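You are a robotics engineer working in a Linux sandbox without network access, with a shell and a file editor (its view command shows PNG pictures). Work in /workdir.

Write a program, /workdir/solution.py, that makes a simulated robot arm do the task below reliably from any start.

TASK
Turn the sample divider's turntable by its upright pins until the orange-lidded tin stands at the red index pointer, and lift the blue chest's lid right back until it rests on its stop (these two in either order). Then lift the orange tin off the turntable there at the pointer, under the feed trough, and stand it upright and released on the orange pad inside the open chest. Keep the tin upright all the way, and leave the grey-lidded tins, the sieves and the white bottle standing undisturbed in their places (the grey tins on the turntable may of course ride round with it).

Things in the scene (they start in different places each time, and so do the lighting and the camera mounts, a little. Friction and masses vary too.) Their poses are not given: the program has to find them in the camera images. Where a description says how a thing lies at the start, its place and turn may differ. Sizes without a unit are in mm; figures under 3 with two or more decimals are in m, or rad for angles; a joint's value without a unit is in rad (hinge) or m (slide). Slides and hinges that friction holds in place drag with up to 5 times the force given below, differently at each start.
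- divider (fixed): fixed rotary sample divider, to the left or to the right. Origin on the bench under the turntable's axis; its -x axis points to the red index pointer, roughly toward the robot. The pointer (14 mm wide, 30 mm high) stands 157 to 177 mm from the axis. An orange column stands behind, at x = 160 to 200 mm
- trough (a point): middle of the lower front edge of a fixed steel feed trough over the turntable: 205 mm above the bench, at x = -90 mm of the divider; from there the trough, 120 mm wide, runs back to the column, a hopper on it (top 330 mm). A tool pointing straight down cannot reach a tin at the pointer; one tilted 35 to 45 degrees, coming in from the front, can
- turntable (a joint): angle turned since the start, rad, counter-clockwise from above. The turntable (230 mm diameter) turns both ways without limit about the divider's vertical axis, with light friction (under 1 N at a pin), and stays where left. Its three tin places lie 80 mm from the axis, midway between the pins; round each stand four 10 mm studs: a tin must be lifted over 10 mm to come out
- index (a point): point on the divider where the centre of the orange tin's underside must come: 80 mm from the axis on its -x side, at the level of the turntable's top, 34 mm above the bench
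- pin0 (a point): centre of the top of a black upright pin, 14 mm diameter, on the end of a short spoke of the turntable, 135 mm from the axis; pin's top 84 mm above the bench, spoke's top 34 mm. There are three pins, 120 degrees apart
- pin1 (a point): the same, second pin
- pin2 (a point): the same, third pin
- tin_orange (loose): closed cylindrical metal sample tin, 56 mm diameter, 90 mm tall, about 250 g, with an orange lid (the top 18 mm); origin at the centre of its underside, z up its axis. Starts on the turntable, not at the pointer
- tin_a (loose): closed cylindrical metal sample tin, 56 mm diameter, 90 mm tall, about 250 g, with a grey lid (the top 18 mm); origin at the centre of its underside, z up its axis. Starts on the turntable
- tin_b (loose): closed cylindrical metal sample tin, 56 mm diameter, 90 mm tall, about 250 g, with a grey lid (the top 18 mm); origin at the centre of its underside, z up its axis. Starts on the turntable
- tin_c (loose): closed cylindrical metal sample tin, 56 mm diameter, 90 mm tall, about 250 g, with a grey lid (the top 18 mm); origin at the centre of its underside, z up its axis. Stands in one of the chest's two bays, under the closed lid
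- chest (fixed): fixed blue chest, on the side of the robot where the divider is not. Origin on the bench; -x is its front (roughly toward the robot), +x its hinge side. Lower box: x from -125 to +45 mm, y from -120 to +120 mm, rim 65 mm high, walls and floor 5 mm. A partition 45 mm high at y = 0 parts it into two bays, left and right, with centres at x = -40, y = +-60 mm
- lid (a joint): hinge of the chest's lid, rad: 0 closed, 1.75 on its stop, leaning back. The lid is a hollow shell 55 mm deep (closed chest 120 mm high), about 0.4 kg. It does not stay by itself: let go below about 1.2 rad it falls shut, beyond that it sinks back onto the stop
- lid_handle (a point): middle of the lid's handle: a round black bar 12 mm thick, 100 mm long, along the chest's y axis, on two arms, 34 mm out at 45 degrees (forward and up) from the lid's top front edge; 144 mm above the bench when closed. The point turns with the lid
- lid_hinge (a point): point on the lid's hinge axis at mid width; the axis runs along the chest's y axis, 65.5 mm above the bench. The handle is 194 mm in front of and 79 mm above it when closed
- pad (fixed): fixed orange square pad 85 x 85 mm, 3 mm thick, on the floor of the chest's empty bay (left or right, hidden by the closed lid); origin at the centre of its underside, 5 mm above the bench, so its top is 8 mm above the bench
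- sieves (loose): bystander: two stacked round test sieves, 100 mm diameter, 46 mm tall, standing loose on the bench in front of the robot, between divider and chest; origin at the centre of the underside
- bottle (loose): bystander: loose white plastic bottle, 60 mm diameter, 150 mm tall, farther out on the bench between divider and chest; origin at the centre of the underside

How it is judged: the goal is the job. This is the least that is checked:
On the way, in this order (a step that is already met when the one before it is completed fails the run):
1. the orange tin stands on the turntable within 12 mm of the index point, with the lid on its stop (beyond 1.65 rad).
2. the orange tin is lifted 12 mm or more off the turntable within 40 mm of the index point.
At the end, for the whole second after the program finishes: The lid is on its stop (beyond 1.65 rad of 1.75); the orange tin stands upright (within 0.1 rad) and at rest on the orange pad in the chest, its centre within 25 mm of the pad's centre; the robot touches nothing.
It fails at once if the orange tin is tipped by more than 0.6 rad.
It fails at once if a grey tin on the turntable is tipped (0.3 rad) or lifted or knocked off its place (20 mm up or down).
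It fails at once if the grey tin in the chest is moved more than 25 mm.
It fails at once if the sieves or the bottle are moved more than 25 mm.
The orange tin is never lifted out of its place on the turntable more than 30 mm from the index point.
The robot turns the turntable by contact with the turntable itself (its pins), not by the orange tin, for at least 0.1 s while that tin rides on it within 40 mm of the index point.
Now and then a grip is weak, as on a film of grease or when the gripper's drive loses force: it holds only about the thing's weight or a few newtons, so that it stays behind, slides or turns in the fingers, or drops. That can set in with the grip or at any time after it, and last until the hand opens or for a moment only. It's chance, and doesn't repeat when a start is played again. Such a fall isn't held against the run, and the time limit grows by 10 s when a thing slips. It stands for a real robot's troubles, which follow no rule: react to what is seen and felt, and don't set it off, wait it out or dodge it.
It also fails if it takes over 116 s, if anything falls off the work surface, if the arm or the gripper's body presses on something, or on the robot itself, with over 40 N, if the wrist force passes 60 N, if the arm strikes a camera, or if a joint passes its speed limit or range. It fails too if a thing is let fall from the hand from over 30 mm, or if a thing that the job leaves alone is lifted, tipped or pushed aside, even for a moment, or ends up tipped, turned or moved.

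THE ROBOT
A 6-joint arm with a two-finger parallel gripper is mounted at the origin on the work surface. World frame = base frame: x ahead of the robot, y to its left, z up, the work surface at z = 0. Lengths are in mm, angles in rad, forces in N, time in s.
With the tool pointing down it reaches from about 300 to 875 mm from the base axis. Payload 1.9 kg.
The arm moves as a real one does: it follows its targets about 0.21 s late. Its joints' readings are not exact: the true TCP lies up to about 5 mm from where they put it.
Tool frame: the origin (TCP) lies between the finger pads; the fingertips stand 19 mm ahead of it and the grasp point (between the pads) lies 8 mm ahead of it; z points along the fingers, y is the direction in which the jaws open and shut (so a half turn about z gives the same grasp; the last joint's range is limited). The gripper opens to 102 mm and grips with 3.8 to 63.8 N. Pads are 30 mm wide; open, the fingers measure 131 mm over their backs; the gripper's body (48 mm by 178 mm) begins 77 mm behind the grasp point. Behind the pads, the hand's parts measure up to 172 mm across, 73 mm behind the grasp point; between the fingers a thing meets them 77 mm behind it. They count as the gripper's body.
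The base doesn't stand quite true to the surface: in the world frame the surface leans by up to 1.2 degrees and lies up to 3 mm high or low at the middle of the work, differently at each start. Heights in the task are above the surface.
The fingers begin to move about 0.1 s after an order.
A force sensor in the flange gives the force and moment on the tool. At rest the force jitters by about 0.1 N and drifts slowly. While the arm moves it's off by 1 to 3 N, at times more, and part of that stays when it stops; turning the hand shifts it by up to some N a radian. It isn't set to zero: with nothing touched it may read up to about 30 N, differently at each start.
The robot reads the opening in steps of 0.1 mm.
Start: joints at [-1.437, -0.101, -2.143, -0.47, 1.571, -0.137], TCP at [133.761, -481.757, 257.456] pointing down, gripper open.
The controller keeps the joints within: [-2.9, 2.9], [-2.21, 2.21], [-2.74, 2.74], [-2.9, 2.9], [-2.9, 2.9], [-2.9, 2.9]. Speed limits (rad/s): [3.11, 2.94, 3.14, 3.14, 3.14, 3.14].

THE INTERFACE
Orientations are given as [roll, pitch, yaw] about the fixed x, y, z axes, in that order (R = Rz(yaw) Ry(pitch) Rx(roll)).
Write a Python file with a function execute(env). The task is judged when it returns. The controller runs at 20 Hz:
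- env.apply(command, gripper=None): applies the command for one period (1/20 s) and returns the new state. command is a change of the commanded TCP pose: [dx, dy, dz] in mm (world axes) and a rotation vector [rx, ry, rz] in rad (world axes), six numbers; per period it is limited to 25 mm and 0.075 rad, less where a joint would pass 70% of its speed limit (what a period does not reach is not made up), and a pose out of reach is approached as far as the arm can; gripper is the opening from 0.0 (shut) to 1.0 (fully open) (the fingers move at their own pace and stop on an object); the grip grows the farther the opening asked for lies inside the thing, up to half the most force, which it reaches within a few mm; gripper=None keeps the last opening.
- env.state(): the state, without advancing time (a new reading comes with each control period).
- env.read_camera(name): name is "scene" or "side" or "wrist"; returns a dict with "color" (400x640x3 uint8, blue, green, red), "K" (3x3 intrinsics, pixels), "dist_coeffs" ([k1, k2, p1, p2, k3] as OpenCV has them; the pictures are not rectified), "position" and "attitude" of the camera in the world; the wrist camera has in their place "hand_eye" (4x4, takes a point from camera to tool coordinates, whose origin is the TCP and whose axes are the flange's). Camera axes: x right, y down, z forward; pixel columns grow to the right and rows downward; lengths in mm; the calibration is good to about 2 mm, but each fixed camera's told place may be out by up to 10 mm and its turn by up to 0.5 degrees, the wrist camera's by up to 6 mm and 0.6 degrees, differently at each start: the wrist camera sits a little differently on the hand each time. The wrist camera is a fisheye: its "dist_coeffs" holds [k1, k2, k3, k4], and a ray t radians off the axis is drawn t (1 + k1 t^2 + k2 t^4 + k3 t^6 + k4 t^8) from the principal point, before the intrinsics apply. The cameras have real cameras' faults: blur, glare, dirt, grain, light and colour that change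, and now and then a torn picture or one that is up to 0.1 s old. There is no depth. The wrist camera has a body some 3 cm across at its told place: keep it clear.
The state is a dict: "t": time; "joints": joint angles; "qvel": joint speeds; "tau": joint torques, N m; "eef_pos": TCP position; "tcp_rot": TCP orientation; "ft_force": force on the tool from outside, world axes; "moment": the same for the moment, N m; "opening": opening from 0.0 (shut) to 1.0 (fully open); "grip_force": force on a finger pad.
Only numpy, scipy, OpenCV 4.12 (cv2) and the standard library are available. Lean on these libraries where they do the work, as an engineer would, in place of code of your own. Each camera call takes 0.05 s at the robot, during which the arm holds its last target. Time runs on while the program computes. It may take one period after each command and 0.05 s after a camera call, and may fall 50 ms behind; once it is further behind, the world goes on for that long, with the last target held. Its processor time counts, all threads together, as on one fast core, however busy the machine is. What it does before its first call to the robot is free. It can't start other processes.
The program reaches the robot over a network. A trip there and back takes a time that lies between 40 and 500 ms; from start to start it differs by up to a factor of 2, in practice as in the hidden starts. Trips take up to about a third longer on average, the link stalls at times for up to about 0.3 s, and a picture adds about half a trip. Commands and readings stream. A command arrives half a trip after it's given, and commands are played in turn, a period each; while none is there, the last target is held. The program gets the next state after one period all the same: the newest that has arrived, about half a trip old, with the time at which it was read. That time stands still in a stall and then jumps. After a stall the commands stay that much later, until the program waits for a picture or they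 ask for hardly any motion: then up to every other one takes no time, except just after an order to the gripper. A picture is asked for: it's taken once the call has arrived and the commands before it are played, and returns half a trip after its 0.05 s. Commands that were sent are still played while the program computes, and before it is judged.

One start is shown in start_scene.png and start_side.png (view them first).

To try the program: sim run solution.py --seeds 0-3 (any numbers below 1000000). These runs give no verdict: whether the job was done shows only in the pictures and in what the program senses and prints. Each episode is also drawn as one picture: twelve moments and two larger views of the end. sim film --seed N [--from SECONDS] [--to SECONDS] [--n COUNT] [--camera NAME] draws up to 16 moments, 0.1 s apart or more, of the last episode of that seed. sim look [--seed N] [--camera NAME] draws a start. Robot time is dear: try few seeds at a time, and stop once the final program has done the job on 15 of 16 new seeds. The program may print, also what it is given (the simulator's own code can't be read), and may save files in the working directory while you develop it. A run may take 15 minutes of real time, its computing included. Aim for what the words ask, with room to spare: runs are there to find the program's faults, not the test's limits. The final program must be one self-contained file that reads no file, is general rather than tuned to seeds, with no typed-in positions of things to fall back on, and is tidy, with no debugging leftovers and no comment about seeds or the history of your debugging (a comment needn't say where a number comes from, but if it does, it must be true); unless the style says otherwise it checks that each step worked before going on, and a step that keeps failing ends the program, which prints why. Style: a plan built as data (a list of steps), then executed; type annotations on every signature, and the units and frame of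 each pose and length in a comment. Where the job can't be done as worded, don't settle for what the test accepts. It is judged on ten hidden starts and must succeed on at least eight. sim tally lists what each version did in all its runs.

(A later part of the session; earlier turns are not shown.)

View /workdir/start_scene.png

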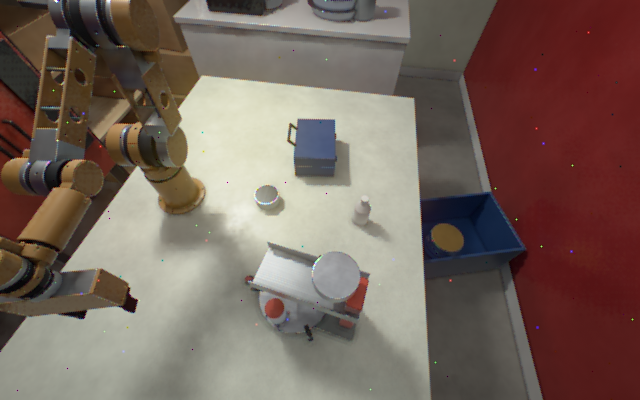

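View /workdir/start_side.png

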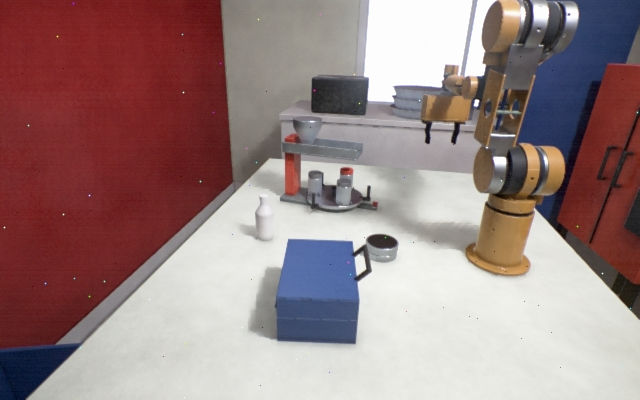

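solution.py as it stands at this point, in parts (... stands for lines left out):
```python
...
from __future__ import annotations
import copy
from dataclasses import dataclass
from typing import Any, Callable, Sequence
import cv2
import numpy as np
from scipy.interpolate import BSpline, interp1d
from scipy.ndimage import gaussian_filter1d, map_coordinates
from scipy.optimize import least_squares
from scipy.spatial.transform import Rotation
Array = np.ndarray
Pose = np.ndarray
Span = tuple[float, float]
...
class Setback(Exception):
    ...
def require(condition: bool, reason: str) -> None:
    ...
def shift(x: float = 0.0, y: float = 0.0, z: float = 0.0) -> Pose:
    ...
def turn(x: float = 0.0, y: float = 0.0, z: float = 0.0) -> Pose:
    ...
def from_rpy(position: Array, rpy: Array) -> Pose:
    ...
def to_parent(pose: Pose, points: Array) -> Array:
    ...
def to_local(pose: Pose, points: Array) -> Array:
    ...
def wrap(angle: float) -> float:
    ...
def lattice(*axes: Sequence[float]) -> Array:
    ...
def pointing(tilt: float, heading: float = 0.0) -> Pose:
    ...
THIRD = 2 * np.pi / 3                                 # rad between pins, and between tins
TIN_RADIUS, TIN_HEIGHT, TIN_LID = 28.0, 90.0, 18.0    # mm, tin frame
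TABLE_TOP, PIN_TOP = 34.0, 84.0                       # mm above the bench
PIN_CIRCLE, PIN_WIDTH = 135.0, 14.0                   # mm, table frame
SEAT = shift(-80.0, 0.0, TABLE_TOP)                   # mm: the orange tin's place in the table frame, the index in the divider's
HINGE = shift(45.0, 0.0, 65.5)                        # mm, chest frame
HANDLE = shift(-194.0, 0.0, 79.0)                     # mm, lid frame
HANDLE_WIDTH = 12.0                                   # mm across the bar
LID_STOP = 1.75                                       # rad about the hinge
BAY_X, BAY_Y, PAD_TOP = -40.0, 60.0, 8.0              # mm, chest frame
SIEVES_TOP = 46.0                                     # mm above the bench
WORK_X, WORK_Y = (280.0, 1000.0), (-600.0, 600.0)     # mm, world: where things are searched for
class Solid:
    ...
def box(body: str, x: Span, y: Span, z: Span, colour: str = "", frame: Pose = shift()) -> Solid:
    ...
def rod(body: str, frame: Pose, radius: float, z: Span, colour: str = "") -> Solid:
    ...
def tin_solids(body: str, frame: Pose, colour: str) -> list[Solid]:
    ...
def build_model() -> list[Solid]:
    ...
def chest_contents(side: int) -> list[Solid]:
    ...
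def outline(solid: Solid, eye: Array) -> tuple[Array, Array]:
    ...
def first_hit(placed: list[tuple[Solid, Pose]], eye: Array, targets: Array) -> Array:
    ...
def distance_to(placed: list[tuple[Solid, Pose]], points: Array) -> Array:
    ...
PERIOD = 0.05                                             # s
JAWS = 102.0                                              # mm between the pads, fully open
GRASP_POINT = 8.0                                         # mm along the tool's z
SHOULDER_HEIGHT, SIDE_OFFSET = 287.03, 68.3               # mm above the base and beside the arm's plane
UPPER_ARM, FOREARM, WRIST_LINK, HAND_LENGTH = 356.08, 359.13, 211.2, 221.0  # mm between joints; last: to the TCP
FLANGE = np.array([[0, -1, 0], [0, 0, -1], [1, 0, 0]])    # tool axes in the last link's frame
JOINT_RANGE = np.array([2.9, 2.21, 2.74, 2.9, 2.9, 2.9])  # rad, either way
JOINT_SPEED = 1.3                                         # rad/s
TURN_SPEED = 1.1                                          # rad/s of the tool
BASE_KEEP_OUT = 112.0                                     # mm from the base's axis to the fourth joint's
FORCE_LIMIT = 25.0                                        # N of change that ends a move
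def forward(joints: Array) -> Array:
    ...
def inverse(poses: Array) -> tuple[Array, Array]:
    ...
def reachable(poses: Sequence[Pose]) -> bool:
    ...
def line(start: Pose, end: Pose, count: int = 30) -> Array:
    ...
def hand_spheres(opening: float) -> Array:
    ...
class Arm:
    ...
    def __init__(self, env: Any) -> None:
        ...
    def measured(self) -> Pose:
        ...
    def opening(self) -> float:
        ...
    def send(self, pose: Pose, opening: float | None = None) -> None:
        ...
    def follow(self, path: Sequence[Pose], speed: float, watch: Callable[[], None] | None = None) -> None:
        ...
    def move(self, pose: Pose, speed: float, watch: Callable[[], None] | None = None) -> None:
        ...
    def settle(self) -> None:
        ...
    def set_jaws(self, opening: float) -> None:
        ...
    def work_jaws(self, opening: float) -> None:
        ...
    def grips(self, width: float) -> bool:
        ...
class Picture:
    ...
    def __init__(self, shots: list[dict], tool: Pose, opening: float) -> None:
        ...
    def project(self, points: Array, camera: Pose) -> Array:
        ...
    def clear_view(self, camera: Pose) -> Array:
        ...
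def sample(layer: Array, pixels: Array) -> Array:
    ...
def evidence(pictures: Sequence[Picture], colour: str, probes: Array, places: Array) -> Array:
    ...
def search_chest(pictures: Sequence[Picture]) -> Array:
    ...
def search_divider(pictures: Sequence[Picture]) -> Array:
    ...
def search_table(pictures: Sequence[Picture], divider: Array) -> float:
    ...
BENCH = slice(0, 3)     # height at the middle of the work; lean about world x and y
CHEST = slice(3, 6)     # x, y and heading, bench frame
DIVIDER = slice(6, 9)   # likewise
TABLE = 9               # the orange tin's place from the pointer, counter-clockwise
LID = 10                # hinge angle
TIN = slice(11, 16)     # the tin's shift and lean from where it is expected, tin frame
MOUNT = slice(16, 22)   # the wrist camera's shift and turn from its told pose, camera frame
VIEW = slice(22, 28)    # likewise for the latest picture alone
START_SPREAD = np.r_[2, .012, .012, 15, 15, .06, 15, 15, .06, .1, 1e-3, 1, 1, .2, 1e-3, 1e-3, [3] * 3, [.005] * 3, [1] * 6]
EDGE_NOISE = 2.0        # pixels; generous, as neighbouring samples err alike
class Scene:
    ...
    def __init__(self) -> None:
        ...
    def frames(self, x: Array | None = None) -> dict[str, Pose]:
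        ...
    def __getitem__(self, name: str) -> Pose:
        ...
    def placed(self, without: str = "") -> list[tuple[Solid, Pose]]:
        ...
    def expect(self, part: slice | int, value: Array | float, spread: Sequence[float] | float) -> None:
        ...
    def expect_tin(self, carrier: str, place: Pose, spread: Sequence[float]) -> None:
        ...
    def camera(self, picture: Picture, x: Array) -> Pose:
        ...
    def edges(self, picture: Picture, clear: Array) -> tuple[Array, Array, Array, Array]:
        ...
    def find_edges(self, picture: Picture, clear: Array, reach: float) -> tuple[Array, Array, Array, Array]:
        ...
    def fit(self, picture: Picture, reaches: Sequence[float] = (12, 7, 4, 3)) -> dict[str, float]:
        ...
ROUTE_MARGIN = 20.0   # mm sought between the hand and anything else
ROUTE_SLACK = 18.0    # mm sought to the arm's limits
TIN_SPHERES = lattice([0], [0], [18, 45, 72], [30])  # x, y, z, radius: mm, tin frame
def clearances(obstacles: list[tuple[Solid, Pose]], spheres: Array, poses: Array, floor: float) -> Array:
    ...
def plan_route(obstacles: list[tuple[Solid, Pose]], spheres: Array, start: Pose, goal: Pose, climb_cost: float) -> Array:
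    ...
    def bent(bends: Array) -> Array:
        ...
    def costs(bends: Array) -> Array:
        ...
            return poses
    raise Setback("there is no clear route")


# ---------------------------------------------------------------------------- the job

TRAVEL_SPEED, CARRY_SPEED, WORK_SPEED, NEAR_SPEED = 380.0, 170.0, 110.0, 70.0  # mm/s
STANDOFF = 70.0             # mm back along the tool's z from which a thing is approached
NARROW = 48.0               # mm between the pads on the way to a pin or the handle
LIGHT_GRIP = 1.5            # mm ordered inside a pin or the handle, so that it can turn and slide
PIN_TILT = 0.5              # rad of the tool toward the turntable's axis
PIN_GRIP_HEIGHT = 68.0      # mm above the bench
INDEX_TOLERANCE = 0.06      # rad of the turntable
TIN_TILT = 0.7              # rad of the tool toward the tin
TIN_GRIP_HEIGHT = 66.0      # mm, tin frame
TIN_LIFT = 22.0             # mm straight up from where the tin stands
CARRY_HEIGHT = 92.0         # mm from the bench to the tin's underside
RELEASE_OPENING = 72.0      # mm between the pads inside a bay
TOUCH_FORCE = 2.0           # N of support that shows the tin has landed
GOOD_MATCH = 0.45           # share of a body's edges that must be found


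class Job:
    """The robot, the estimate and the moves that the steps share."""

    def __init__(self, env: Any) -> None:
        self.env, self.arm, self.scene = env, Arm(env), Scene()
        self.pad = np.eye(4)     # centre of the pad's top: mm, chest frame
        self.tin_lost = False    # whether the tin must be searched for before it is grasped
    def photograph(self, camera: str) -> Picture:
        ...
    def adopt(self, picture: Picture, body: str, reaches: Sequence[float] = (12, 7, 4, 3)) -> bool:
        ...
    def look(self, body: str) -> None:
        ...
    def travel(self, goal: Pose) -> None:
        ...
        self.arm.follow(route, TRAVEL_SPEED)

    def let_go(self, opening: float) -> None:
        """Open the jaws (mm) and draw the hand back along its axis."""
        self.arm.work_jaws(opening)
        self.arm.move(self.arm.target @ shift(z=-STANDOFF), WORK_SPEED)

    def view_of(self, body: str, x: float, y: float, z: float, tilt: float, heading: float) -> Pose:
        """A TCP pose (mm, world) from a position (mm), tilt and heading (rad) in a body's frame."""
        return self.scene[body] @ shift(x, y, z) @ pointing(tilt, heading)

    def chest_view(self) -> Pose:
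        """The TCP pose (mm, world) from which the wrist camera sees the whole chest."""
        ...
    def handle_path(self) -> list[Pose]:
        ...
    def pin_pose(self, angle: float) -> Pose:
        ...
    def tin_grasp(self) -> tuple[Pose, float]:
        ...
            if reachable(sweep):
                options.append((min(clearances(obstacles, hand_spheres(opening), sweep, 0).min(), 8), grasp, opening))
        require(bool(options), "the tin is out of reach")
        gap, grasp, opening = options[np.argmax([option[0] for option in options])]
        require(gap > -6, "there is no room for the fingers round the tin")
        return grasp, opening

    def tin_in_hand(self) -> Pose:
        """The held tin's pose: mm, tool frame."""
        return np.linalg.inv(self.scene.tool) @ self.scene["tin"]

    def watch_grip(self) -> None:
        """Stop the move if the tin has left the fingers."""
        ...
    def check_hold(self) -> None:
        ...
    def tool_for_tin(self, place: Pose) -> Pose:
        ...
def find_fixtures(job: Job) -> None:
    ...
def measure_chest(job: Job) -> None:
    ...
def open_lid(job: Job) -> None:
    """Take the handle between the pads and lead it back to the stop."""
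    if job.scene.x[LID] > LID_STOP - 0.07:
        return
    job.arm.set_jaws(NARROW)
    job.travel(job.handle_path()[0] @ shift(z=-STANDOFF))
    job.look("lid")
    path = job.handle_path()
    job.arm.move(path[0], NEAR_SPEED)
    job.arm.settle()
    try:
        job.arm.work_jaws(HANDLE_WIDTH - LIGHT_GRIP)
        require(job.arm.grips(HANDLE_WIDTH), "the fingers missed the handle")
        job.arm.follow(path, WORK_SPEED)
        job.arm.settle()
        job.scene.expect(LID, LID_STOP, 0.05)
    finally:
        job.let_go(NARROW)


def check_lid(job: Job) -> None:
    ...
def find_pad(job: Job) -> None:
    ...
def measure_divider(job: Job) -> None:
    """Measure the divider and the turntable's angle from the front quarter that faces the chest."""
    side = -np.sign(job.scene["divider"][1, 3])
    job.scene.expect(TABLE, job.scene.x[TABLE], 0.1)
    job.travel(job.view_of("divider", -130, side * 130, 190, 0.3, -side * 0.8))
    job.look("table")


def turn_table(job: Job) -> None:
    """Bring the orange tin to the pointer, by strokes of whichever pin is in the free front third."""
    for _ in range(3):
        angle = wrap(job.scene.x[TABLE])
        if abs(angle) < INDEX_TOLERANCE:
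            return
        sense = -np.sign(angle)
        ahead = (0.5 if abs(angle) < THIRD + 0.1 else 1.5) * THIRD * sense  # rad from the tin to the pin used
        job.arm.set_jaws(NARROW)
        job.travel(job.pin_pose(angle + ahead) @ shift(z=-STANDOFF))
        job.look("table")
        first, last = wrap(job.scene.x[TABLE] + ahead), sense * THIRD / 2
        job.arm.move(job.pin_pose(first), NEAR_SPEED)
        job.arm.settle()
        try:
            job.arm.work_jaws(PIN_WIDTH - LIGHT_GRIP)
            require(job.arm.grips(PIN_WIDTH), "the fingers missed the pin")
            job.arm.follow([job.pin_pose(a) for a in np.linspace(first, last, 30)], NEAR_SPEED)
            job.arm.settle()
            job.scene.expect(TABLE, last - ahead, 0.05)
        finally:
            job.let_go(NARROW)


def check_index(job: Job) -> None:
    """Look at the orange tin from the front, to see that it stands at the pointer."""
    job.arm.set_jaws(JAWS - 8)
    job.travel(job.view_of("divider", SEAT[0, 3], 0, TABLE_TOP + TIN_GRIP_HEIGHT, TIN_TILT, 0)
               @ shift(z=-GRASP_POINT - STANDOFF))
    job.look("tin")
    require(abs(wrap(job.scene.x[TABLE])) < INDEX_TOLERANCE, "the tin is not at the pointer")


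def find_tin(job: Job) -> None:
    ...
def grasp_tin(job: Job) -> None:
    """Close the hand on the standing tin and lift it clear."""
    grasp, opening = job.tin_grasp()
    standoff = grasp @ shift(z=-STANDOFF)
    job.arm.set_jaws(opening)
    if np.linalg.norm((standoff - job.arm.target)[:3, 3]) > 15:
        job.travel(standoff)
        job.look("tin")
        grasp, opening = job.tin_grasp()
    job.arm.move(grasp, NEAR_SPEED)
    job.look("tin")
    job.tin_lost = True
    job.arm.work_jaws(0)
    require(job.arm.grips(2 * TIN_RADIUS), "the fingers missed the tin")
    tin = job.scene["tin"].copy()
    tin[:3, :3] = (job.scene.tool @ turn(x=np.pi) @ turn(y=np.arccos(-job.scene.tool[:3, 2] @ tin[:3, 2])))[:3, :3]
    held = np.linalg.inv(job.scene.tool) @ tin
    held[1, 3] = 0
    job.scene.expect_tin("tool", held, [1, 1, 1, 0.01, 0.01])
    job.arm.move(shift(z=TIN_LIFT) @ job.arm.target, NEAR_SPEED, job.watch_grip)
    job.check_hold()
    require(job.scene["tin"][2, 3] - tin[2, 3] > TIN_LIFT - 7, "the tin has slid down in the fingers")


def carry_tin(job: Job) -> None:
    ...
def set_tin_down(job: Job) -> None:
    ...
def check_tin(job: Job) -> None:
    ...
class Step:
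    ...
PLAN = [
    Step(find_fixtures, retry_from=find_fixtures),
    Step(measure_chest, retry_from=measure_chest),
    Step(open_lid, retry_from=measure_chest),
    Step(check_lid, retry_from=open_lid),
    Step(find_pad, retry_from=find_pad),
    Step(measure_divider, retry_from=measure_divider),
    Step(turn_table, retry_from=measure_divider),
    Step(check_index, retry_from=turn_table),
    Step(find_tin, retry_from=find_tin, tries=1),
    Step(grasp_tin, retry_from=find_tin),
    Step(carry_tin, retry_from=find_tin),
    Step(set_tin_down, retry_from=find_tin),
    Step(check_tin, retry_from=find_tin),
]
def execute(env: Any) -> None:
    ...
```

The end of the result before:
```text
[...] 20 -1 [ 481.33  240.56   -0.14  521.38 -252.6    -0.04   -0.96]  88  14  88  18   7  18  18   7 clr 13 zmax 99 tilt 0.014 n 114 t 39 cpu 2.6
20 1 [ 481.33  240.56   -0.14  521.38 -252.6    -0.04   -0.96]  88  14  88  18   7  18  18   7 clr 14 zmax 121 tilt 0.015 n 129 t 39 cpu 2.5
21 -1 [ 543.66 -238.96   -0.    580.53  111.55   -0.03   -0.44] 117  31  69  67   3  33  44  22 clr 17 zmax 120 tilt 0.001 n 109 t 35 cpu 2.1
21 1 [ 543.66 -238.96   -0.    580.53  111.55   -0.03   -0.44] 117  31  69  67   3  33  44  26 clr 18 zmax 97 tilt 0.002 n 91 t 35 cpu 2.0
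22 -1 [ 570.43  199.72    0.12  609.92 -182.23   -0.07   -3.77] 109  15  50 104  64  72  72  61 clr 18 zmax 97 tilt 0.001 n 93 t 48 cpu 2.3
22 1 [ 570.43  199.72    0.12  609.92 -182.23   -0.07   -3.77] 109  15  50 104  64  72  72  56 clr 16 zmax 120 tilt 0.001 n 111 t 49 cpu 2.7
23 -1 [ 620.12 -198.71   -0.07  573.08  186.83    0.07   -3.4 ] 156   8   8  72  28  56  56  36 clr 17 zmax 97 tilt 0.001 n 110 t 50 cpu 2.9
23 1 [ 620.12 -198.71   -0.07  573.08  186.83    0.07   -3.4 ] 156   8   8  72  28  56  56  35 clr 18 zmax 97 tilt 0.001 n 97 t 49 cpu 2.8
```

```bash
cd /workdir; cat > dev/ed1.py <<'E'
s=open('solution.py').read()
def rep(a,b,n=1):
    global s
    assert s.count(a)>=1,a
    s=s.replace(a,b)
def between(a,b,new):
    global s
    i=s.index(a);j=s.index(b,i);s=s[:i]+new+s[j:]
between('    def view_of(','    def tin_in_hand','''    def best_of(self, options: Sequence[Sequence[Pose]], room: Array | float = np.inf) -> int:
        """Index of the first run of TCP poses (mm, world) with enough slack and room (mm), else of the best."""
        slack = np.array([inverse(np.array(poses))[1].min() for poses in options])
        merit = np.minimum(np.minimum(slack, room), ROUTE_SLACK)
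        require(merit.max() > 3, "no pose for it is both reachable and clear")
        return int(np.argmax(merit))

    def overview(self, body: str, x: float, y: float, z: float, heading: float) -> Pose:
        """A reachable TCP pose (mm, world) for looking down from a position (mm) and heading (rad) in a body's frame."""
        options = [[self.scene[body] @ shift(x, y, z) @ pointing(tilt, heading)] for tilt in (0.3, 0.15, 0)]
        return options[self.best_of(options)][0]

    def chest_view(self) -> Pose:
        """The TCP pose (mm, world) from which the wrist camera sees the whole chest."""
        return self.overview("chest", -135, 0, 235, 0)

    def handle_path(self) -> list[Pose]:
        """TCP poses (mm, world): a standoff, the handle's arc from shut to just short of the stop, a standoff."""
        chest, angles = self.scene["chest"], np.linspace(0, LID_STOP - 0.03, 30)
        bars = [chest @ shift(*to_parent(HINGE @ turn(y=angle), HANDLE[:3, 3])) for angle in angles]
        across = turn(z=np.copysign(np.pi / 2, -chest[1, 3])) @ shift(z=-HANDLE_DEPTH)
        options = []
        for first_tilt, last_tilt in lattice([0.4, 0.2, 0], [-0.17, -0.08, 0]):
            arc = [bar @ pointing(tilt) @ across for bar, tilt in zip(bars, np.linspace(first_tilt, last_tilt, 30))]
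            options.append([standoff(arc[0]), *arc, standoff(arc[-1])])
        return options[self.best_of(options)]

    def pin_path(self, first: float, last: float) -> list[Pose]:
        """TCP poses (mm, world): a standoff, a pin's arc between two angles (rad) from the pointer, a standoff."""
        divider, angles = self.scene["divider"], np.linspace(first, last, 16)
        pins = [divider @ turn(z=angle) @ shift(-PIN_CIRCLE, 0, PIN_GRIP_HEIGHT) for angle in angles]
        options = []
        for lag, tilt in lattice([0, 0.25, 0.5, 0.7], [0.55, 0.45, 0.35]):  # lag: share of the turn the tool omits
            arc = [pin @ pointing(tilt, -lag * angle) @ shift(z=-GRASP_POINT) for pin, angle in zip(pins, angles)]
            options.append([standoff(arc[0]), *arc, standoff(arc[-1])])
        above_pins = hand_spheres(NARROW)[6:]
        obstacles = [(solid, pose) for solid, pose in self.scene.placed() if solid.body not in ("table", "tin")]
        tins = rod("divider", shift(), TIN_RADIUS - SEAT[0, 3], (0, TABLE_TOP + TIN_HEIGHT))  # wherever they ride
        obstacles.append((tins, divider @ tins.place))
        room = [clearances(obstacles, above_pins, np.array(poses), 0).min() for poses in options]
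        return options[self.best_of(options, np.array(room))]

    def tin_grasp(self) -> tuple[Pose, float]:
        """A clear TCP pose (mm, world) for grasping the standing tin, and the jaw opening (mm) to come with."""
        tin, obstacles = self.scene["tin"], self.scene.placed(without="tin")
        fixtures = [self.scene["divider"], self.scene["chest"]]
        centre = fixtures[np.argmin([np.linalg.norm((frame - tin)[:2, 3]) for frame in fixtures])]
        centre[:3, 3] = to_parent(tin, [0, 0, TIN_GRIP_HEIGHT])
        choices = lattice([0, 0.3, -0.3, 0.6, -0.6, 1, -1, 1.5, -1.5], [TIN_TILT, 0.5, 0.3], [WIDE, RELEASE_OPENING])
        grasps = [centre @ pointing(tilt, heading) @ shift(z=-GRASP_POINT) for heading, tilt, _ in choices]
        sweeps = [np.array([*line(standoff(grasp), grasp, 4), shift(z=TIN_LIFT) @ grasp]) for grasp in grasps]
        room = [clearances(obstacles, hand_spheres(opening), sweep, 0).min() + 10  # the spheres are oversize
                for sweep, opening in zip(sweeps, choices[:, 2])]
        best = self.best_of(sweeps, np.array(room))
        return grasps[best], choices[best, 2]

''')
rep('''class Job:''','''def standoff(pose: Pose) -> Pose:
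    """The TCP pose (mm, world) from which this one is approached."""
    return pose @ shift(z=-STANDOFF)


class Job:''')
rep('self.arm.move(self.arm.target @ shift(z=-STANDOFF), WORK_SPEED)','self.arm.move(standoff(self.arm.target), WORK_SPEED)')
rep('STANDOFF = 70.0 ','STANDOFF = 55.0 ')
rep('''NARROW = 48.0 ''','''WIDE = 94.0                 # mm between the pads on the way to the tin
NARROW = 48.0 ''')
rep('''PIN_TILT = 0.5              # rad of the tool toward the turntable's axis
''','''HANDLE_DEPTH = 5.0          # mm along the tool's z at which the bar is held
''')
rep('job.travel(job.handle_path()[0] @ shift(z=-STANDOFF))','job.travel(job.handle_path()[0])')
rep('path = job.handle_path()\n','path = job.handle_path()[1:-1]\n')
rep('job.view_of("divider", -130, side * 130, 190, 0.3, -side * 0.8)','job.overview("divider", -110, side * 160, 220, -side * 0.8)')
between('        job.arm.set_jaws(NARROW)\n        job.travel(job.pin_pose','        job.arm.settle()','''        last = sense * THIRD / 2
        job.arm.set_jaws(NARROW)
        job.travel(job.pin_path(angle + ahead, last)[0])
        job.look("table")
        path = job.pin_path(wrap(job.scene.x[TABLE] + ahead), last)[1:-1]
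        job.arm.move(path[0], NEAR_SPEED)
''')
rep('[job.pin_pose(a) for a in np.linspace(first, last, 30)]','path')
between('    job.arm.set_jaws(JAWS - 8)','    job.look("tin")','''    job.arm.set_jaws(WIDE)
    job.travel(standoff(job.tin_grasp()[0]))
''')
rep('''    standoff = grasp @ shift(z=-STANDOFF)
''','')
rep('(standoff - job','(standoff(grasp) - job');rep('job.travel(standoff)','job.travel(standoff(grasp))')
open('solution.py','w').write(s)
E
python3 dev/ed1.py; OMP_NUM_THREADS=1 python3 dev/off.py 36
```

```text
[[   0.27   -0.96    0.    133.77]
 [  -0.96   -0.27    0.   -481.48]
 [  -0.     -0.     -1.    257.01]
 [   0.      0.      0.      1.  ]] (array([[-1.44, -0.1 , -2.14, -0.47,  1.57, -0.14]]), array([214.4]))
0 -1 [ 596.97  175.39   -0.13  524.21 -247.56    0.04   -1.11] 121  51  51  35   9  36  36  14 clr 11 zmax 101 tilt 0.015 n 122 t 38 cpu 2.6
0 1 [ 596.97  175.39   -0.13  524.21 -247.56    0.04   -1.11] 121  51  51  35   9  36  36  14 clr 10 zmax 120 tilt 0.016 n 137 t 39 cpu 3.0
1 -1 [ 505.28  336.46   -0.03  568.05 -186.4     0.17    0.92] 135  80  80  50  14  25  55  17 clr 16 zmax 99 tilt 0.013 n 115 t 37 cpu 3.1
1 1 [ 505.28  336.46   -0.03  568.05 -186.4     0.17    0.92] 135  80  80  50  14  25  55  16 clr 8 zmax 119 tilt 0.015 n 141 t 38 cpu 3.0
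2 -1 [ 571.62 -252.39   -0.2   571.82  172.61   -0.16    0.98] 106  35  40  59  20  79  79  41 clr 10 zmax 122 tilt 0.016 n 136 t 37 cpu 2.1
2 1 [ 571.62 -252.39   -0.2   571.82  172.61   -0.16    0.98] 106  35  40  59  20  79  79  38 clr 11 zmax 100 tilt 0.015 n 121 t 37 cpu 2.1
3 -1 [ 549.9  -188.51   -0.13  529.75  352.73   -0.15    0.98]  64  42  64  54  53 152 152  18 clr 17 zmax 97 tilt 0.002 n 131 t 37 cpu 2.9
3 1 [ 549.9  -188.51   -0.13  529.75  352.73   -0.15    0.98]  64  42  64  54  53 152 152  79 clr 12 zmax 100 tilt 0.016 n 132 t 37 cpu 2.1
4 -1 [ 473.91  234.54   -0.17  525.82 -238.     -0.08   -1.11]  66  39  66  58 FAIL <function turn_table at 0x7f8c2339bd80> no pose for it is both reachable and clear t 18 cpu 0.8
4 1 [ 473.91  234.54   -0.17  525.82 -238.     -0.08   -1.11]  66  39  66  58 FAIL <function turn_table at 0x7f8c2339bd80> no pose for it is both reachable and clear t 18 cpu 0.8
5 -1 [ 551.25 -238.39   -0.06  563.17  117.24   -0.04    0.63]  95  26  68  86  20  43  43  17 clr 16 zmax 99 tilt 0.002 n 107 t 36 cpu 2.5
5 1 [ 551.25 -238.39   -0.06  563.17  117.24   -0.04    0.63]  95  26  68  86  20  43  43  18 clr 17 zmax 97 tilt 0.002 n 93 t 35 cpu 1.8
6 -1 [ 566.66  206.2     0.13  594.31 -171.32   -0.09   -1.27]  84  59  59  84  29  69  69  42 clr 18 zmax 97 tilt 0.001 n 92 t 37 cpu 2.1
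6 1 [ 566.66  206.2     0.13  594.31 -171.32   -0.09   -1.27]  84  59  59  84  29  69  69  38 clr 17 zmax 126 tilt 0.001 n 108 t 38 cpu 2.1
7 -1 [ 606.81 -210.2    -0.03  558.02  204.48    0.1    -1.3 ] 130  27  27 100  28  35  63  28 clr 17 zmax 97 tilt 0.001 n 113 t 37 cpu 2.5
7 1 [ 606.81 -210.2    -0.03  558.02  204.48    0.1    -1.3 ] 130  27  27 100  28  35  63  27 clr 18 zmax 97 tilt 0.001 n 99 t 37 cpu 1.8
8 -1 [ 621.77  182.23    0.14  562.33 -231.09    0.14    0.7 ] 123  48  48  52  15  47  70  39 clr 12 zmax 99 tilt 0.015 n 120 t 37 cpu 2.9
8 1 [ 621.77  182.23    0.14  562.33 -231.09    0.14    0.7 ] 123  48  48  52  15  47  70  36 clr 11 zmax 116 tilt 0.016 n 134 t 37 cpu 2.7
9 -1 [ 508.98 -261.67   -0.15  439.16  321.23   -0.17    1.17]  66  43  66  18  17  68  68  17 clr 14 zmax 144 tilt 0.005 n 145 t 38 cpu 4.6
9 1 [ 508.98 -261.67   -0.15  439.16  321.23   -0.17    1.17]  66  43  66  18  17  68  68  17 clr 14 zmax 105 tilt 0.009 n 131 t 38 cpu 4.6
10 -1 [ 501.51 -277.3     0.14  566.21  236.14   -0.14    1.11] 113  56 113  59  29 102 102  25 clr 16 zmax 121 tilt 0.002 n 128 t 38 cpu 2.1
10 1 [ 501.51 -277.3     0.14  566.21  236.14   -0.14    1.11] 113  56 113  59  29 102 102  25 clr 18 zmax 96 tilt 0.002 n 113 t 37 cpu 2.0
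11 -1 [ 576.53  362.68   -0.14  593.   -203.6    -0.12   -1.38] 203  20  20 135  41  77  77  51 clr 18 zmax 96 tilt 0.001 n 116 t 39 cpu 2.2
11 1 [ 576.53  362.68   -0.14  593.   -203.6    -0.12   -1.38] 203  20  20 135  41  77  77  49 clr 16 zmax 121 tilt 0.001 n 132 t 40 cpu 2.6
12 -1 [ 509.5   328.69    0.09  476.31 -297.94    0.18   -0.97] 114  55  69  32  19  54  54  16 clr 9 zmax 97 tilt 0.016 n 148 t 40 cpu 3.1
12 1 [ 509.5   328.69    0.09  476.31 -297.94    0.18   -0.97] 114  55  69  32  19  54  54  17 clr 14 zmax 138 tilt 0.005 n 150 t 40 cpu 5.0
13 -1 [ 595.21 -269.62   -0.06  471.63  328.12   -0.18    1.09] 148  20  20  41  20  96  96  31 clr 10 zmax 99 tilt 0.016 n 157 t 39 cpu 3.8
13 1 [ 595.21 -269.62   -0.06  471.63  328.12   -0.18    1.09] 148  20  20  41  20  96  96  15 clr 15 zmax 136 tilt 0.004 n 131 t 38 cpu 4.5
14 -1 [ 634.25  177.37   -0.2   517.   -266.53   -0.02   -1.46] 165  21  21  41 FAIL <function turn_table at 0x7f8c2339bd80> no pose for it is both reachable and clear t 18 cpu 0.7
14 1 [ 634.25  177.37   -0.2   517.   -266.53   -0.02   -1.46] 165  21  21  41 FAIL <function turn_table at 0x7f8c2339bd80> no pose for it is both reachable and clear t 18 cpu 0.7
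15 -1 [ 611.96  234.83    0.14  542.82 -225.35   -0.06   -1.34] 137  43  43  70 FAIL <function turn_table at 0x7f8c2339bd80> no pose for it is both reachable and clear t 18 cpu 0.8
15 1 [ 611.96  234.83    0.14  542.82 -225.35   -0.06   -1.34] 137  43  43  70 FAIL <function turn_table at 0x7f8c2339bd80> no pose for it is both reachable and clear t 18 cpu 0.8
16 -1 [ 602.44  166.18   -0.2   504.87 -235.02    0.11   -0.47] 131  52  52  46  22  37  37  13 clr 9 zmax 115 tilt 0.010 n 120 t 37 cpu 3.8
16 1 [ 602.44  166.18   -0.2   504.87 -235.02    0.11   -0.47] 131  52  52  46  22  37  37  13 clr 9 zmax 123 tilt 0.010 n 134 t 38 cpu 3.8
17 -1 [ 514.46  338.2     0.04  580.68 -206.29    0.22   -1.88] 132  66  66  54  26  82  82  18 clr 16 zmax 102 tilt 0.006 n 117 t 40 cpu 2.9
17 1 [ 514.46  338.2     0.04  580.68 -206.29    0.22   -1.88] 132  66  66  54  26  82  82  18 clr 16 zmax 121 tilt 0.003 n 134 t 41 cpu 3.3
18 -1 [ 580.8  -265.36   -0.14  573.48  164.6    -0.17   -1.85] 125  30  30  59  40  33  79  35 clr 10 zmax 121 tilt 0.016 n 138 t 40 cpu 2.8
18 1 [ 580.8  -265.36   -0.14  573.48  164.6    -0.17   -1.85] 125  30  30  59  40  33  79  36 clr 11 zmax 101 tilt 0.016 n 122 t 39 cpu 2.7
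19 -1 [ 534.88 -181.68   -0.1   534.37  348.08   -0.07    3.87]  51  27  51  51  32  57 141  52 clr 16 zmax 120 tilt 0.002 n 132 t 48 cpu 3.4
19 1 [ 534.88 -181.68   -0.1   534.37  348.08   -0.07    3.87]  51  27  51  51  32  57 141  45 clr 17 zmax 97 tilt 0.001 n 114 t 47 cpu 3.2
20 -1 [ 481.33  240.56   -0.14  521.38 -252.6    -0.04   -0.96]  69  44  69  47   9  31  31   7 clr 13 zmax 99 tilt 0.014 n 114 t 38 cpu 2.9
20 1 [ 481.33  240.56   -0.14  521.38 -252.6    -0.04   -0.96]  69  44  69  47   9  31  31   7 clr 14 zmax 121 tilt 0.015 n 129 t 38 cpu 2.8
21 -1 [ 543.66 -238.96   -0.    580.53  111.55   -0.03   -0.44]  96  31  77  96  13  32  57  22 clr 17 zmax 120 tilt 0.001 n 109 t 34 cpu 2.6
21 1 [ 543.66 -238.96   -0.    580.53  111.55   -0.03   -0.44]  96  31  77  96  13  32  57  26 clr 18 zmax 97 tilt 0.002 n 91 t 33 cpu 2.5
22 -1 [ 570.43  199.72    0.12  609.92 -182.23   -0.07   -3.77]  86  58  58  86  73  85  87  61 clr 18 zmax 97 tilt 0.001 n 93 t 47 cpu 3.4
22 1 [ 570.43  199.72    0.12  609.92 -182.23   -0.07   -3.77]  86  58  58  86  73  85  87  56 clr 16 zmax 120 tilt 0.001 n 111 t 48 cpu 3.4
23 -1 [ 620.12 -198.71   -0.07  573.08  186.83    0.07   -3.4 ] 134  47  47 110  36  70  70  36 clr 17 zmax 97 tilt 0.001 n 110 t 48 cpu 3.5
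23 1 [ 620.12 -198.71   -0.07  573.08  186.83    0.07   -3.4 ] 134  47  47 110  36  70  70  35 clr 18 zmax 97 tilt 0.001 n 97 t 48 cpu 3.1
24 -1 [ 619.79  194.08    0.1   544.42 -234.91    0.09   -1.75] 129  48  48  44  16  51  51  21 clr 12 zmax 99 tilt 0.015 n 123 t 39 cpu 3.4
24 1 [ 619.79  194.08    0.1   544.42 -234.91    0.09   -1.75] 129  48  48  44  16  51  51  20 clr 12 zmax 101 tilt 0.016 n 137 t 40 cpu 4.5
25 -1 [ 512.19 -269.73   -0.12  427.14  338.91   -0.2    -1.2 ]  76  53  76  60 FAIL <function turn_table at 0x7f8c2339bd80> no pose for it is both reachable and clear t 17 cpu 0.3
25 1 [ 512.19 -269.73   -0.12  427.14  338.91   -0.2    -1.2 ]  76  53  76  60 FAIL <function turn_table at 0x7f8c2339bd80> no pose for it is both reachable and clear t 17 cpu 0.3
26 -1 [ 506.67 -260.22    0.13  584.4   236.14   -0.15    1.83] 103  44 103  74  34 119 119  36 clr 16 zmax 120 tilt 0.002 n 126 t 39 cpu 2.4
26 1 [ 506.67 -260.22    0.13  584.4   236.14   -0.15    1.83] 103  44 103  74  34 119 119  40 clr 18 zmax 96 tilt 0.002 n 111 t 38 cpu 2.6
27 -1 [ 596.34  380.64   -0.14  603.31 -203.7    -0.11    0.33] 214  24  24 144  86  86  87  61 clr 18 zmax 96 tilt 0.001 n 118 t 37 cpu 2.8
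27 1 [ 596.34  380.64   -0.14  603.31 -203.7    -0.11    0.33] 214  24  24 144  86  86  87  60 clr 16 zmax 120 tilt 0.001 n 134 t 38 cpu 3.1
28 -1 [ 506.09  338.07    0.13  493.59 -313.34    0.22    1.59] 114  54  66  48  12  12  86  38 clr 8 zmax 96 tilt 0.016 n 148 t 42 cpu 4.3
28 1 [ 506.09  338.07    0.13  493.59 -313.34    0.22    1.59] 114  54  66  48  12  12  86  17 clr 15 zmax 134 tilt 0.003 n 152 t 42 cpu 5.5
29 -1 [ 613.93 -289.04   -0.    490.88  346.41   -0.24    3.93] 182  31  31  59  18  22 134  39 clr 10 zmax 98 tilt 0.016 n 160 t 48 cpu 6.5
29 1 [ 613.93 -289.04   -0.    490.88  346.41   -0.24    3.93] 182  31  31  59  18  22 134  48 clr 10 zmax 97 tilt 0.016 n 146 t 48 cpu 4.8
30 -1 [ 649.84  190.27   -0.2   506.29 -254.46    0.05   -2.86] 186  35  35  18  11  24  24   4 clr 10 zmax 101 tilt 0.015 n 127 t 50 cpu 5.1
30 1 [ 649.84  190.27   -0.2   506.29 -254.46    0.05   -2.86] 186  35  35  18  11  24  24   4 clr 10 zmax 125 tilt 0.014 n 135 t 51 cpu 6.6
31 -1 [ 613.52  232.54    0.21  524.44 -216.07   -0.04   -4.17] 133  40  40  49  12  18  28   1 clr 15 zmax 111 tilt 0.010 n 118 t 41 cpu 4.2
31 1 [ 613.52  232.54    0.21  524.44 -216.07   -0.04   -4.17] 133  40  40  49  12  18  28   1 clr 11 zmax 114 tilt 0.010 n 122 t 41 cpu 4.5
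32 -1 [ 605.73  156.03   -0.09  524.72 -230.39   -0.03    0.94] 116  44  44  47 FAIL <function turn_table at 0x7f8c2339bd80> no pose for it is both reachable and clear t 17 cpu 1.4
32 1 [ 605.73  156.03   -0.09  524.72 -230.39   -0.03    0.94] 116  44  44  47 FAIL <function turn_table at 0x7f8c2339bd80> no pose for it is both reachable and clear t 17 cpu 1.3
33 -1 [ 487.94  330.23   -0.04  586.69 -183.91    0.13   -0.63] 121  70  97  75  56  70  70  20 clr 18 zmax 96 tilt 0.002 n 112 t 38 cpu 2.7
33 1 [ 487.94  330.23   -0.04  586.69 -183.91    0.13   -0.63] 121  70  97  75  56  70  70  19 clr 16 zmax 121 tilt 0.003 n 128 t 38 cpu 3.0
34 -1 [ 587.14 -263.35   -0.26  563.35  176.05   -0.15    2.84] 122  21  21  53  25  73  73  28 clr 10 zmax 126 tilt 0.016 n 136 t 50 cpu 3.5
34 1 [ 587.14 -263.35   -0.26  563.35  176.05   -0.15    2.84] 122  21  21  53  25  73  73  30 clr 11 zmax 101 tilt 0.015 n 123 t 49 cpu 3.6
35 -1 [ 552.32 -196.97   -0.14  542.48  357.79   -0.08    0.2 ]  69  48  69  69  74 155 155  19 clr 17 zmax 97 tilt 0.001 n 131 t 36 cpu 4.0
35 1 [ 552.32 -196.97   -0.14  542.48  357.79   -0.08    0.2 ]  69  48  69  69  74 155 155  55 clr 17 zmax 97 tilt 0.001 n 117 t 36 cpu 3.2
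```

```bash
cd /workdir; cat > dev/pinopt.py <<'E'
import sys;sys.path.insert(0,'.')
from solution import *
np.set_printoptions(precision=2,suppress=True,linewidth=220)
for d in ([525.8,-238,-.08],[517,-266,-.02],[500,-230,-.1],[427,339,-.2],[540,120,0.1]):
  S=Scene();S.x[DIVIDER]=d;D=S['divider']
  ob=[(s,p) for s,p in S.placed() if s.body=='divider'];t=rod('divider',shift(),108,(0,124));ob.append((t,D@t.place))
  print(d)
  for a in (-1.05,-.7,-.35,0,.35,.7,1.05):
    r=[]
    for h,tilt in lattice(np.arange(-.9,.91,.3),[.55,.45,.35,.25]):
      g=D@turn(z=a)@shift(-135,0,68)@pointing(tilt,h)@shift(z=-8);P=np.array([g,shift(z=42)@g])
      r.append((inverse(P)[1].min(),clearances(ob,hand_spheres(48)[6:],P,0).min(),h,tilt))
    r=np.array(r);o=np.argsort(-r[:,:2].min(1))[:4];print(a,*r[o])
E
python3 dev/pinopt.py
```

```text
[525.8, -238, -0.08]
-1.05 [79.53 51.71 -0.    0.55] [100.27  50.48  -0.3    0.55] [69.24 44.74  0.3   0.55] [102.35  36.99  -0.3    0.45]
-0.7 [45.32 27.69 -0.3   0.55] [59.42 27.44 -0.6   0.55] [38.7  26.84 -0.    0.55] [32.87 24.92  0.3   0.55]
-0.35 [31.39 27.36 -0.6   0.55] [26.23 31.91 -0.3   0.55] [19.62 34.97 -0.    0.55] [20.73 18.07 -0.3   0.45]
0 [31.82 26.84  0.3   0.45] [32.25 26.83 -0.6   0.55] [48.24 26.83  0.6   0.55] [25.02 43.49 -0.3   0.55]
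0.35 [49.32 36.24 -0.3   0.55] [62.06 34.97 -0.    0.55] [50.24 34.1  -0.6   0.55] [94.5  31.91  0.3   0.55]
0.7 [195.39  27.69   0.3    0.55] [226.26  27.44   0.6    0.55] [150.29  26.84  -0.     0.55] [114.22  24.92  -0.3    0.55]
1.05 [257.51  51.71  -0.     0.55] [215.38  50.48   0.3    0.55] [209.66  44.74  -0.3    0.55] [234.81  36.99   0.3    0.45]
[517, -266, -0.02]
-1.05 [67.47 51.71 -0.    0.55] [82.42 50.48 -0.3   0.55] [59.77 44.74  0.3   0.55] [84.71 36.99 -0.3   0.45]
-0.7 [40.47 27.69 -0.3   0.55] [49.91 27.44 -0.6   0.55] [34.86 26.84 -0.    0.55] [28.37 24.92  0.3   0.55]
-0.35 [27.96 31.91 -0.3   0.55] [33.65 27.36 -0.6   0.55] [20.58 34.97 -0.    0.55] [26.02 18.74  0.6   0.45]
0 [44.31 43.49  0.3   0.55] [33.02 43.49 -0.3   0.55] [31.28 44.45 -0.    0.55] [37.47 27.01 -0.    0.45]
0.35 [69.72 36.24 -0.3   0.55] [90.43 34.97 -0.    0.55] [65.39 34.1  -0.6   0.55] [127.72  31.91   0.3    0.55]
0.7 [235.16  27.69   0.3    0.55] [192.89  27.44   0.6    0.55] [186.46  26.84  -0.     0.55] [146.36  24.92  -0.3    0.55]
1.05 [285.24  51.71  -0.     0.55] [184.52  50.48   0.3    0.55] [246.85  44.74  -0.3    0.55] [202.83  36.99   0.3    0.45]
[500, -230, -0.1]
-1.05 [55.65 51.71 -0.    0.55] [76.97 50.48 -0.3   0.55] [45.96 44.74  0.3   0.55] [78.63 36.99 -0.3   0.45]
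-0.7 [34.92 27.44 -0.6   0.55] [21.18 27.69 -0.3   0.55] [15.97 26.84 -0.    0.55] [64.81 15.9  -0.9   0.55]
-0.35 [14.4  15.9  -0.9   0.55] [14.45 13.67 -0.9   0.45] [ 7.38 27.36 -0.6   0.55] [19.1   6.08 -0.9   0.35]
0 [18.95 26.83  0.6   0.55] [25.64 17.67  0.6   0.45] [13.85 10.08  0.3   0.35] [33.25  8.55  0.6   0.35]
0.35 [32.25 34.97 -0.    0.55] [65.32 31.91  0.3   0.55] [106.91  27.36   0.6    0.55] [23.15 34.1  -0.6   0.55]
0.7 [165.1   27.69   0.3    0.55] [214.59  27.44   0.6    0.55] [120.22  26.84  -0.     0.55] [84.11 24.92 -0.3   0.55]
1.05 [225.7   51.71  -0.     0.55] [211.07  50.48   0.3    0.55] [178.5   44.74  -0.3    0.55] [230.88  36.99   0.3    0.45]
[427, 339, -0.2]
-1.05 [225.45  51.71  -0.     0.55] [135.34  50.48  -0.3    0.55] [267.42  44.74   0.3    0.55] [151.34  36.99  -0.3    0.45]
-0.7 [235.42  27.69  -0.3    0.55] [140.51  27.44  -0.6    0.55] [271.19  26.84  -0.     0.55] [226.34  24.92   0.3    0.55]
-0.35 [133.03  36.24   0.3    0.55] [168.29  34.97  -0.     0.55] [112.15  34.1    0.6    0.55] [210.53  31.91  -0.3    0.55]
0 [79.11 44.45 -0.    0.55] [109.95  43.49  -0.3    0.55] [62.92 43.49  0.3   0.55] [81.35 27.01 -0.    0.45]
0.35 [34.57 36.24 -0.3   0.55] [58.54 34.1  -0.6   0.55] [24.56 34.97 -0.    0.55] [19.75 31.91  0.3   0.55]
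0.7 [23.62 15.9  -0.9   0.55] [ 8.65 21.98 -0.6   0.55] [25.08  7.84 -0.9   0.45] [ 7.13  8.82 -0.6   0.45]
1.05 [20.3  15.9   0.9   0.55] [23.31 13.67  0.9   0.45] [27.86 12.58  0.9   0.35] [ 7.29 19.57  0.6   0.35]
[540, 120, 0.1]
-1.05 [161.15  51.71  -0.     0.55] [202.59  50.48  -0.3    0.55] [128.71  44.74   0.3    0.55] [193.6   36.99  -0.3    0.45]
-0.7 [103.83  27.69  -0.3    0.55] [142.7   27.44  -0.6    0.55] [76.27 26.84 -0.    0.55] [62.41 24.92  0.3   0.55]
-0.35 [34.95 31.91 -0.3   0.55] [55.32 27.36 -0.6   0.55] [26.67 34.97 -0.    0.55] [21.77 36.24  0.3   0.55]
0 [13.21 26.83 -0.6   0.55] [10.88 17.67 -0.6   0.45] [ 8.91 43.49 -0.3   0.55] [15.02  8.55 -0.6   0.35]
0.35 [38.2  15.9   0.9   0.55] [13.67 15.9  -0.9   0.55] [39.93 13.67  0.9   0.45] [11.5  17.25  0.6   0.45]
0.7 [42.46 27.69  0.3   0.55] [81.49 27.44  0.6   0.55] [19.51 21.98 -0.6   0.55] [17.54 26.84 -0.    0.55]
1.05 [95.58 51.71 -0.    0.55] [137.11  50.48   0.3    0.55] [64.48 44.74 -0.3   0.55] [132.96  36.99   0.3    0.45]
```

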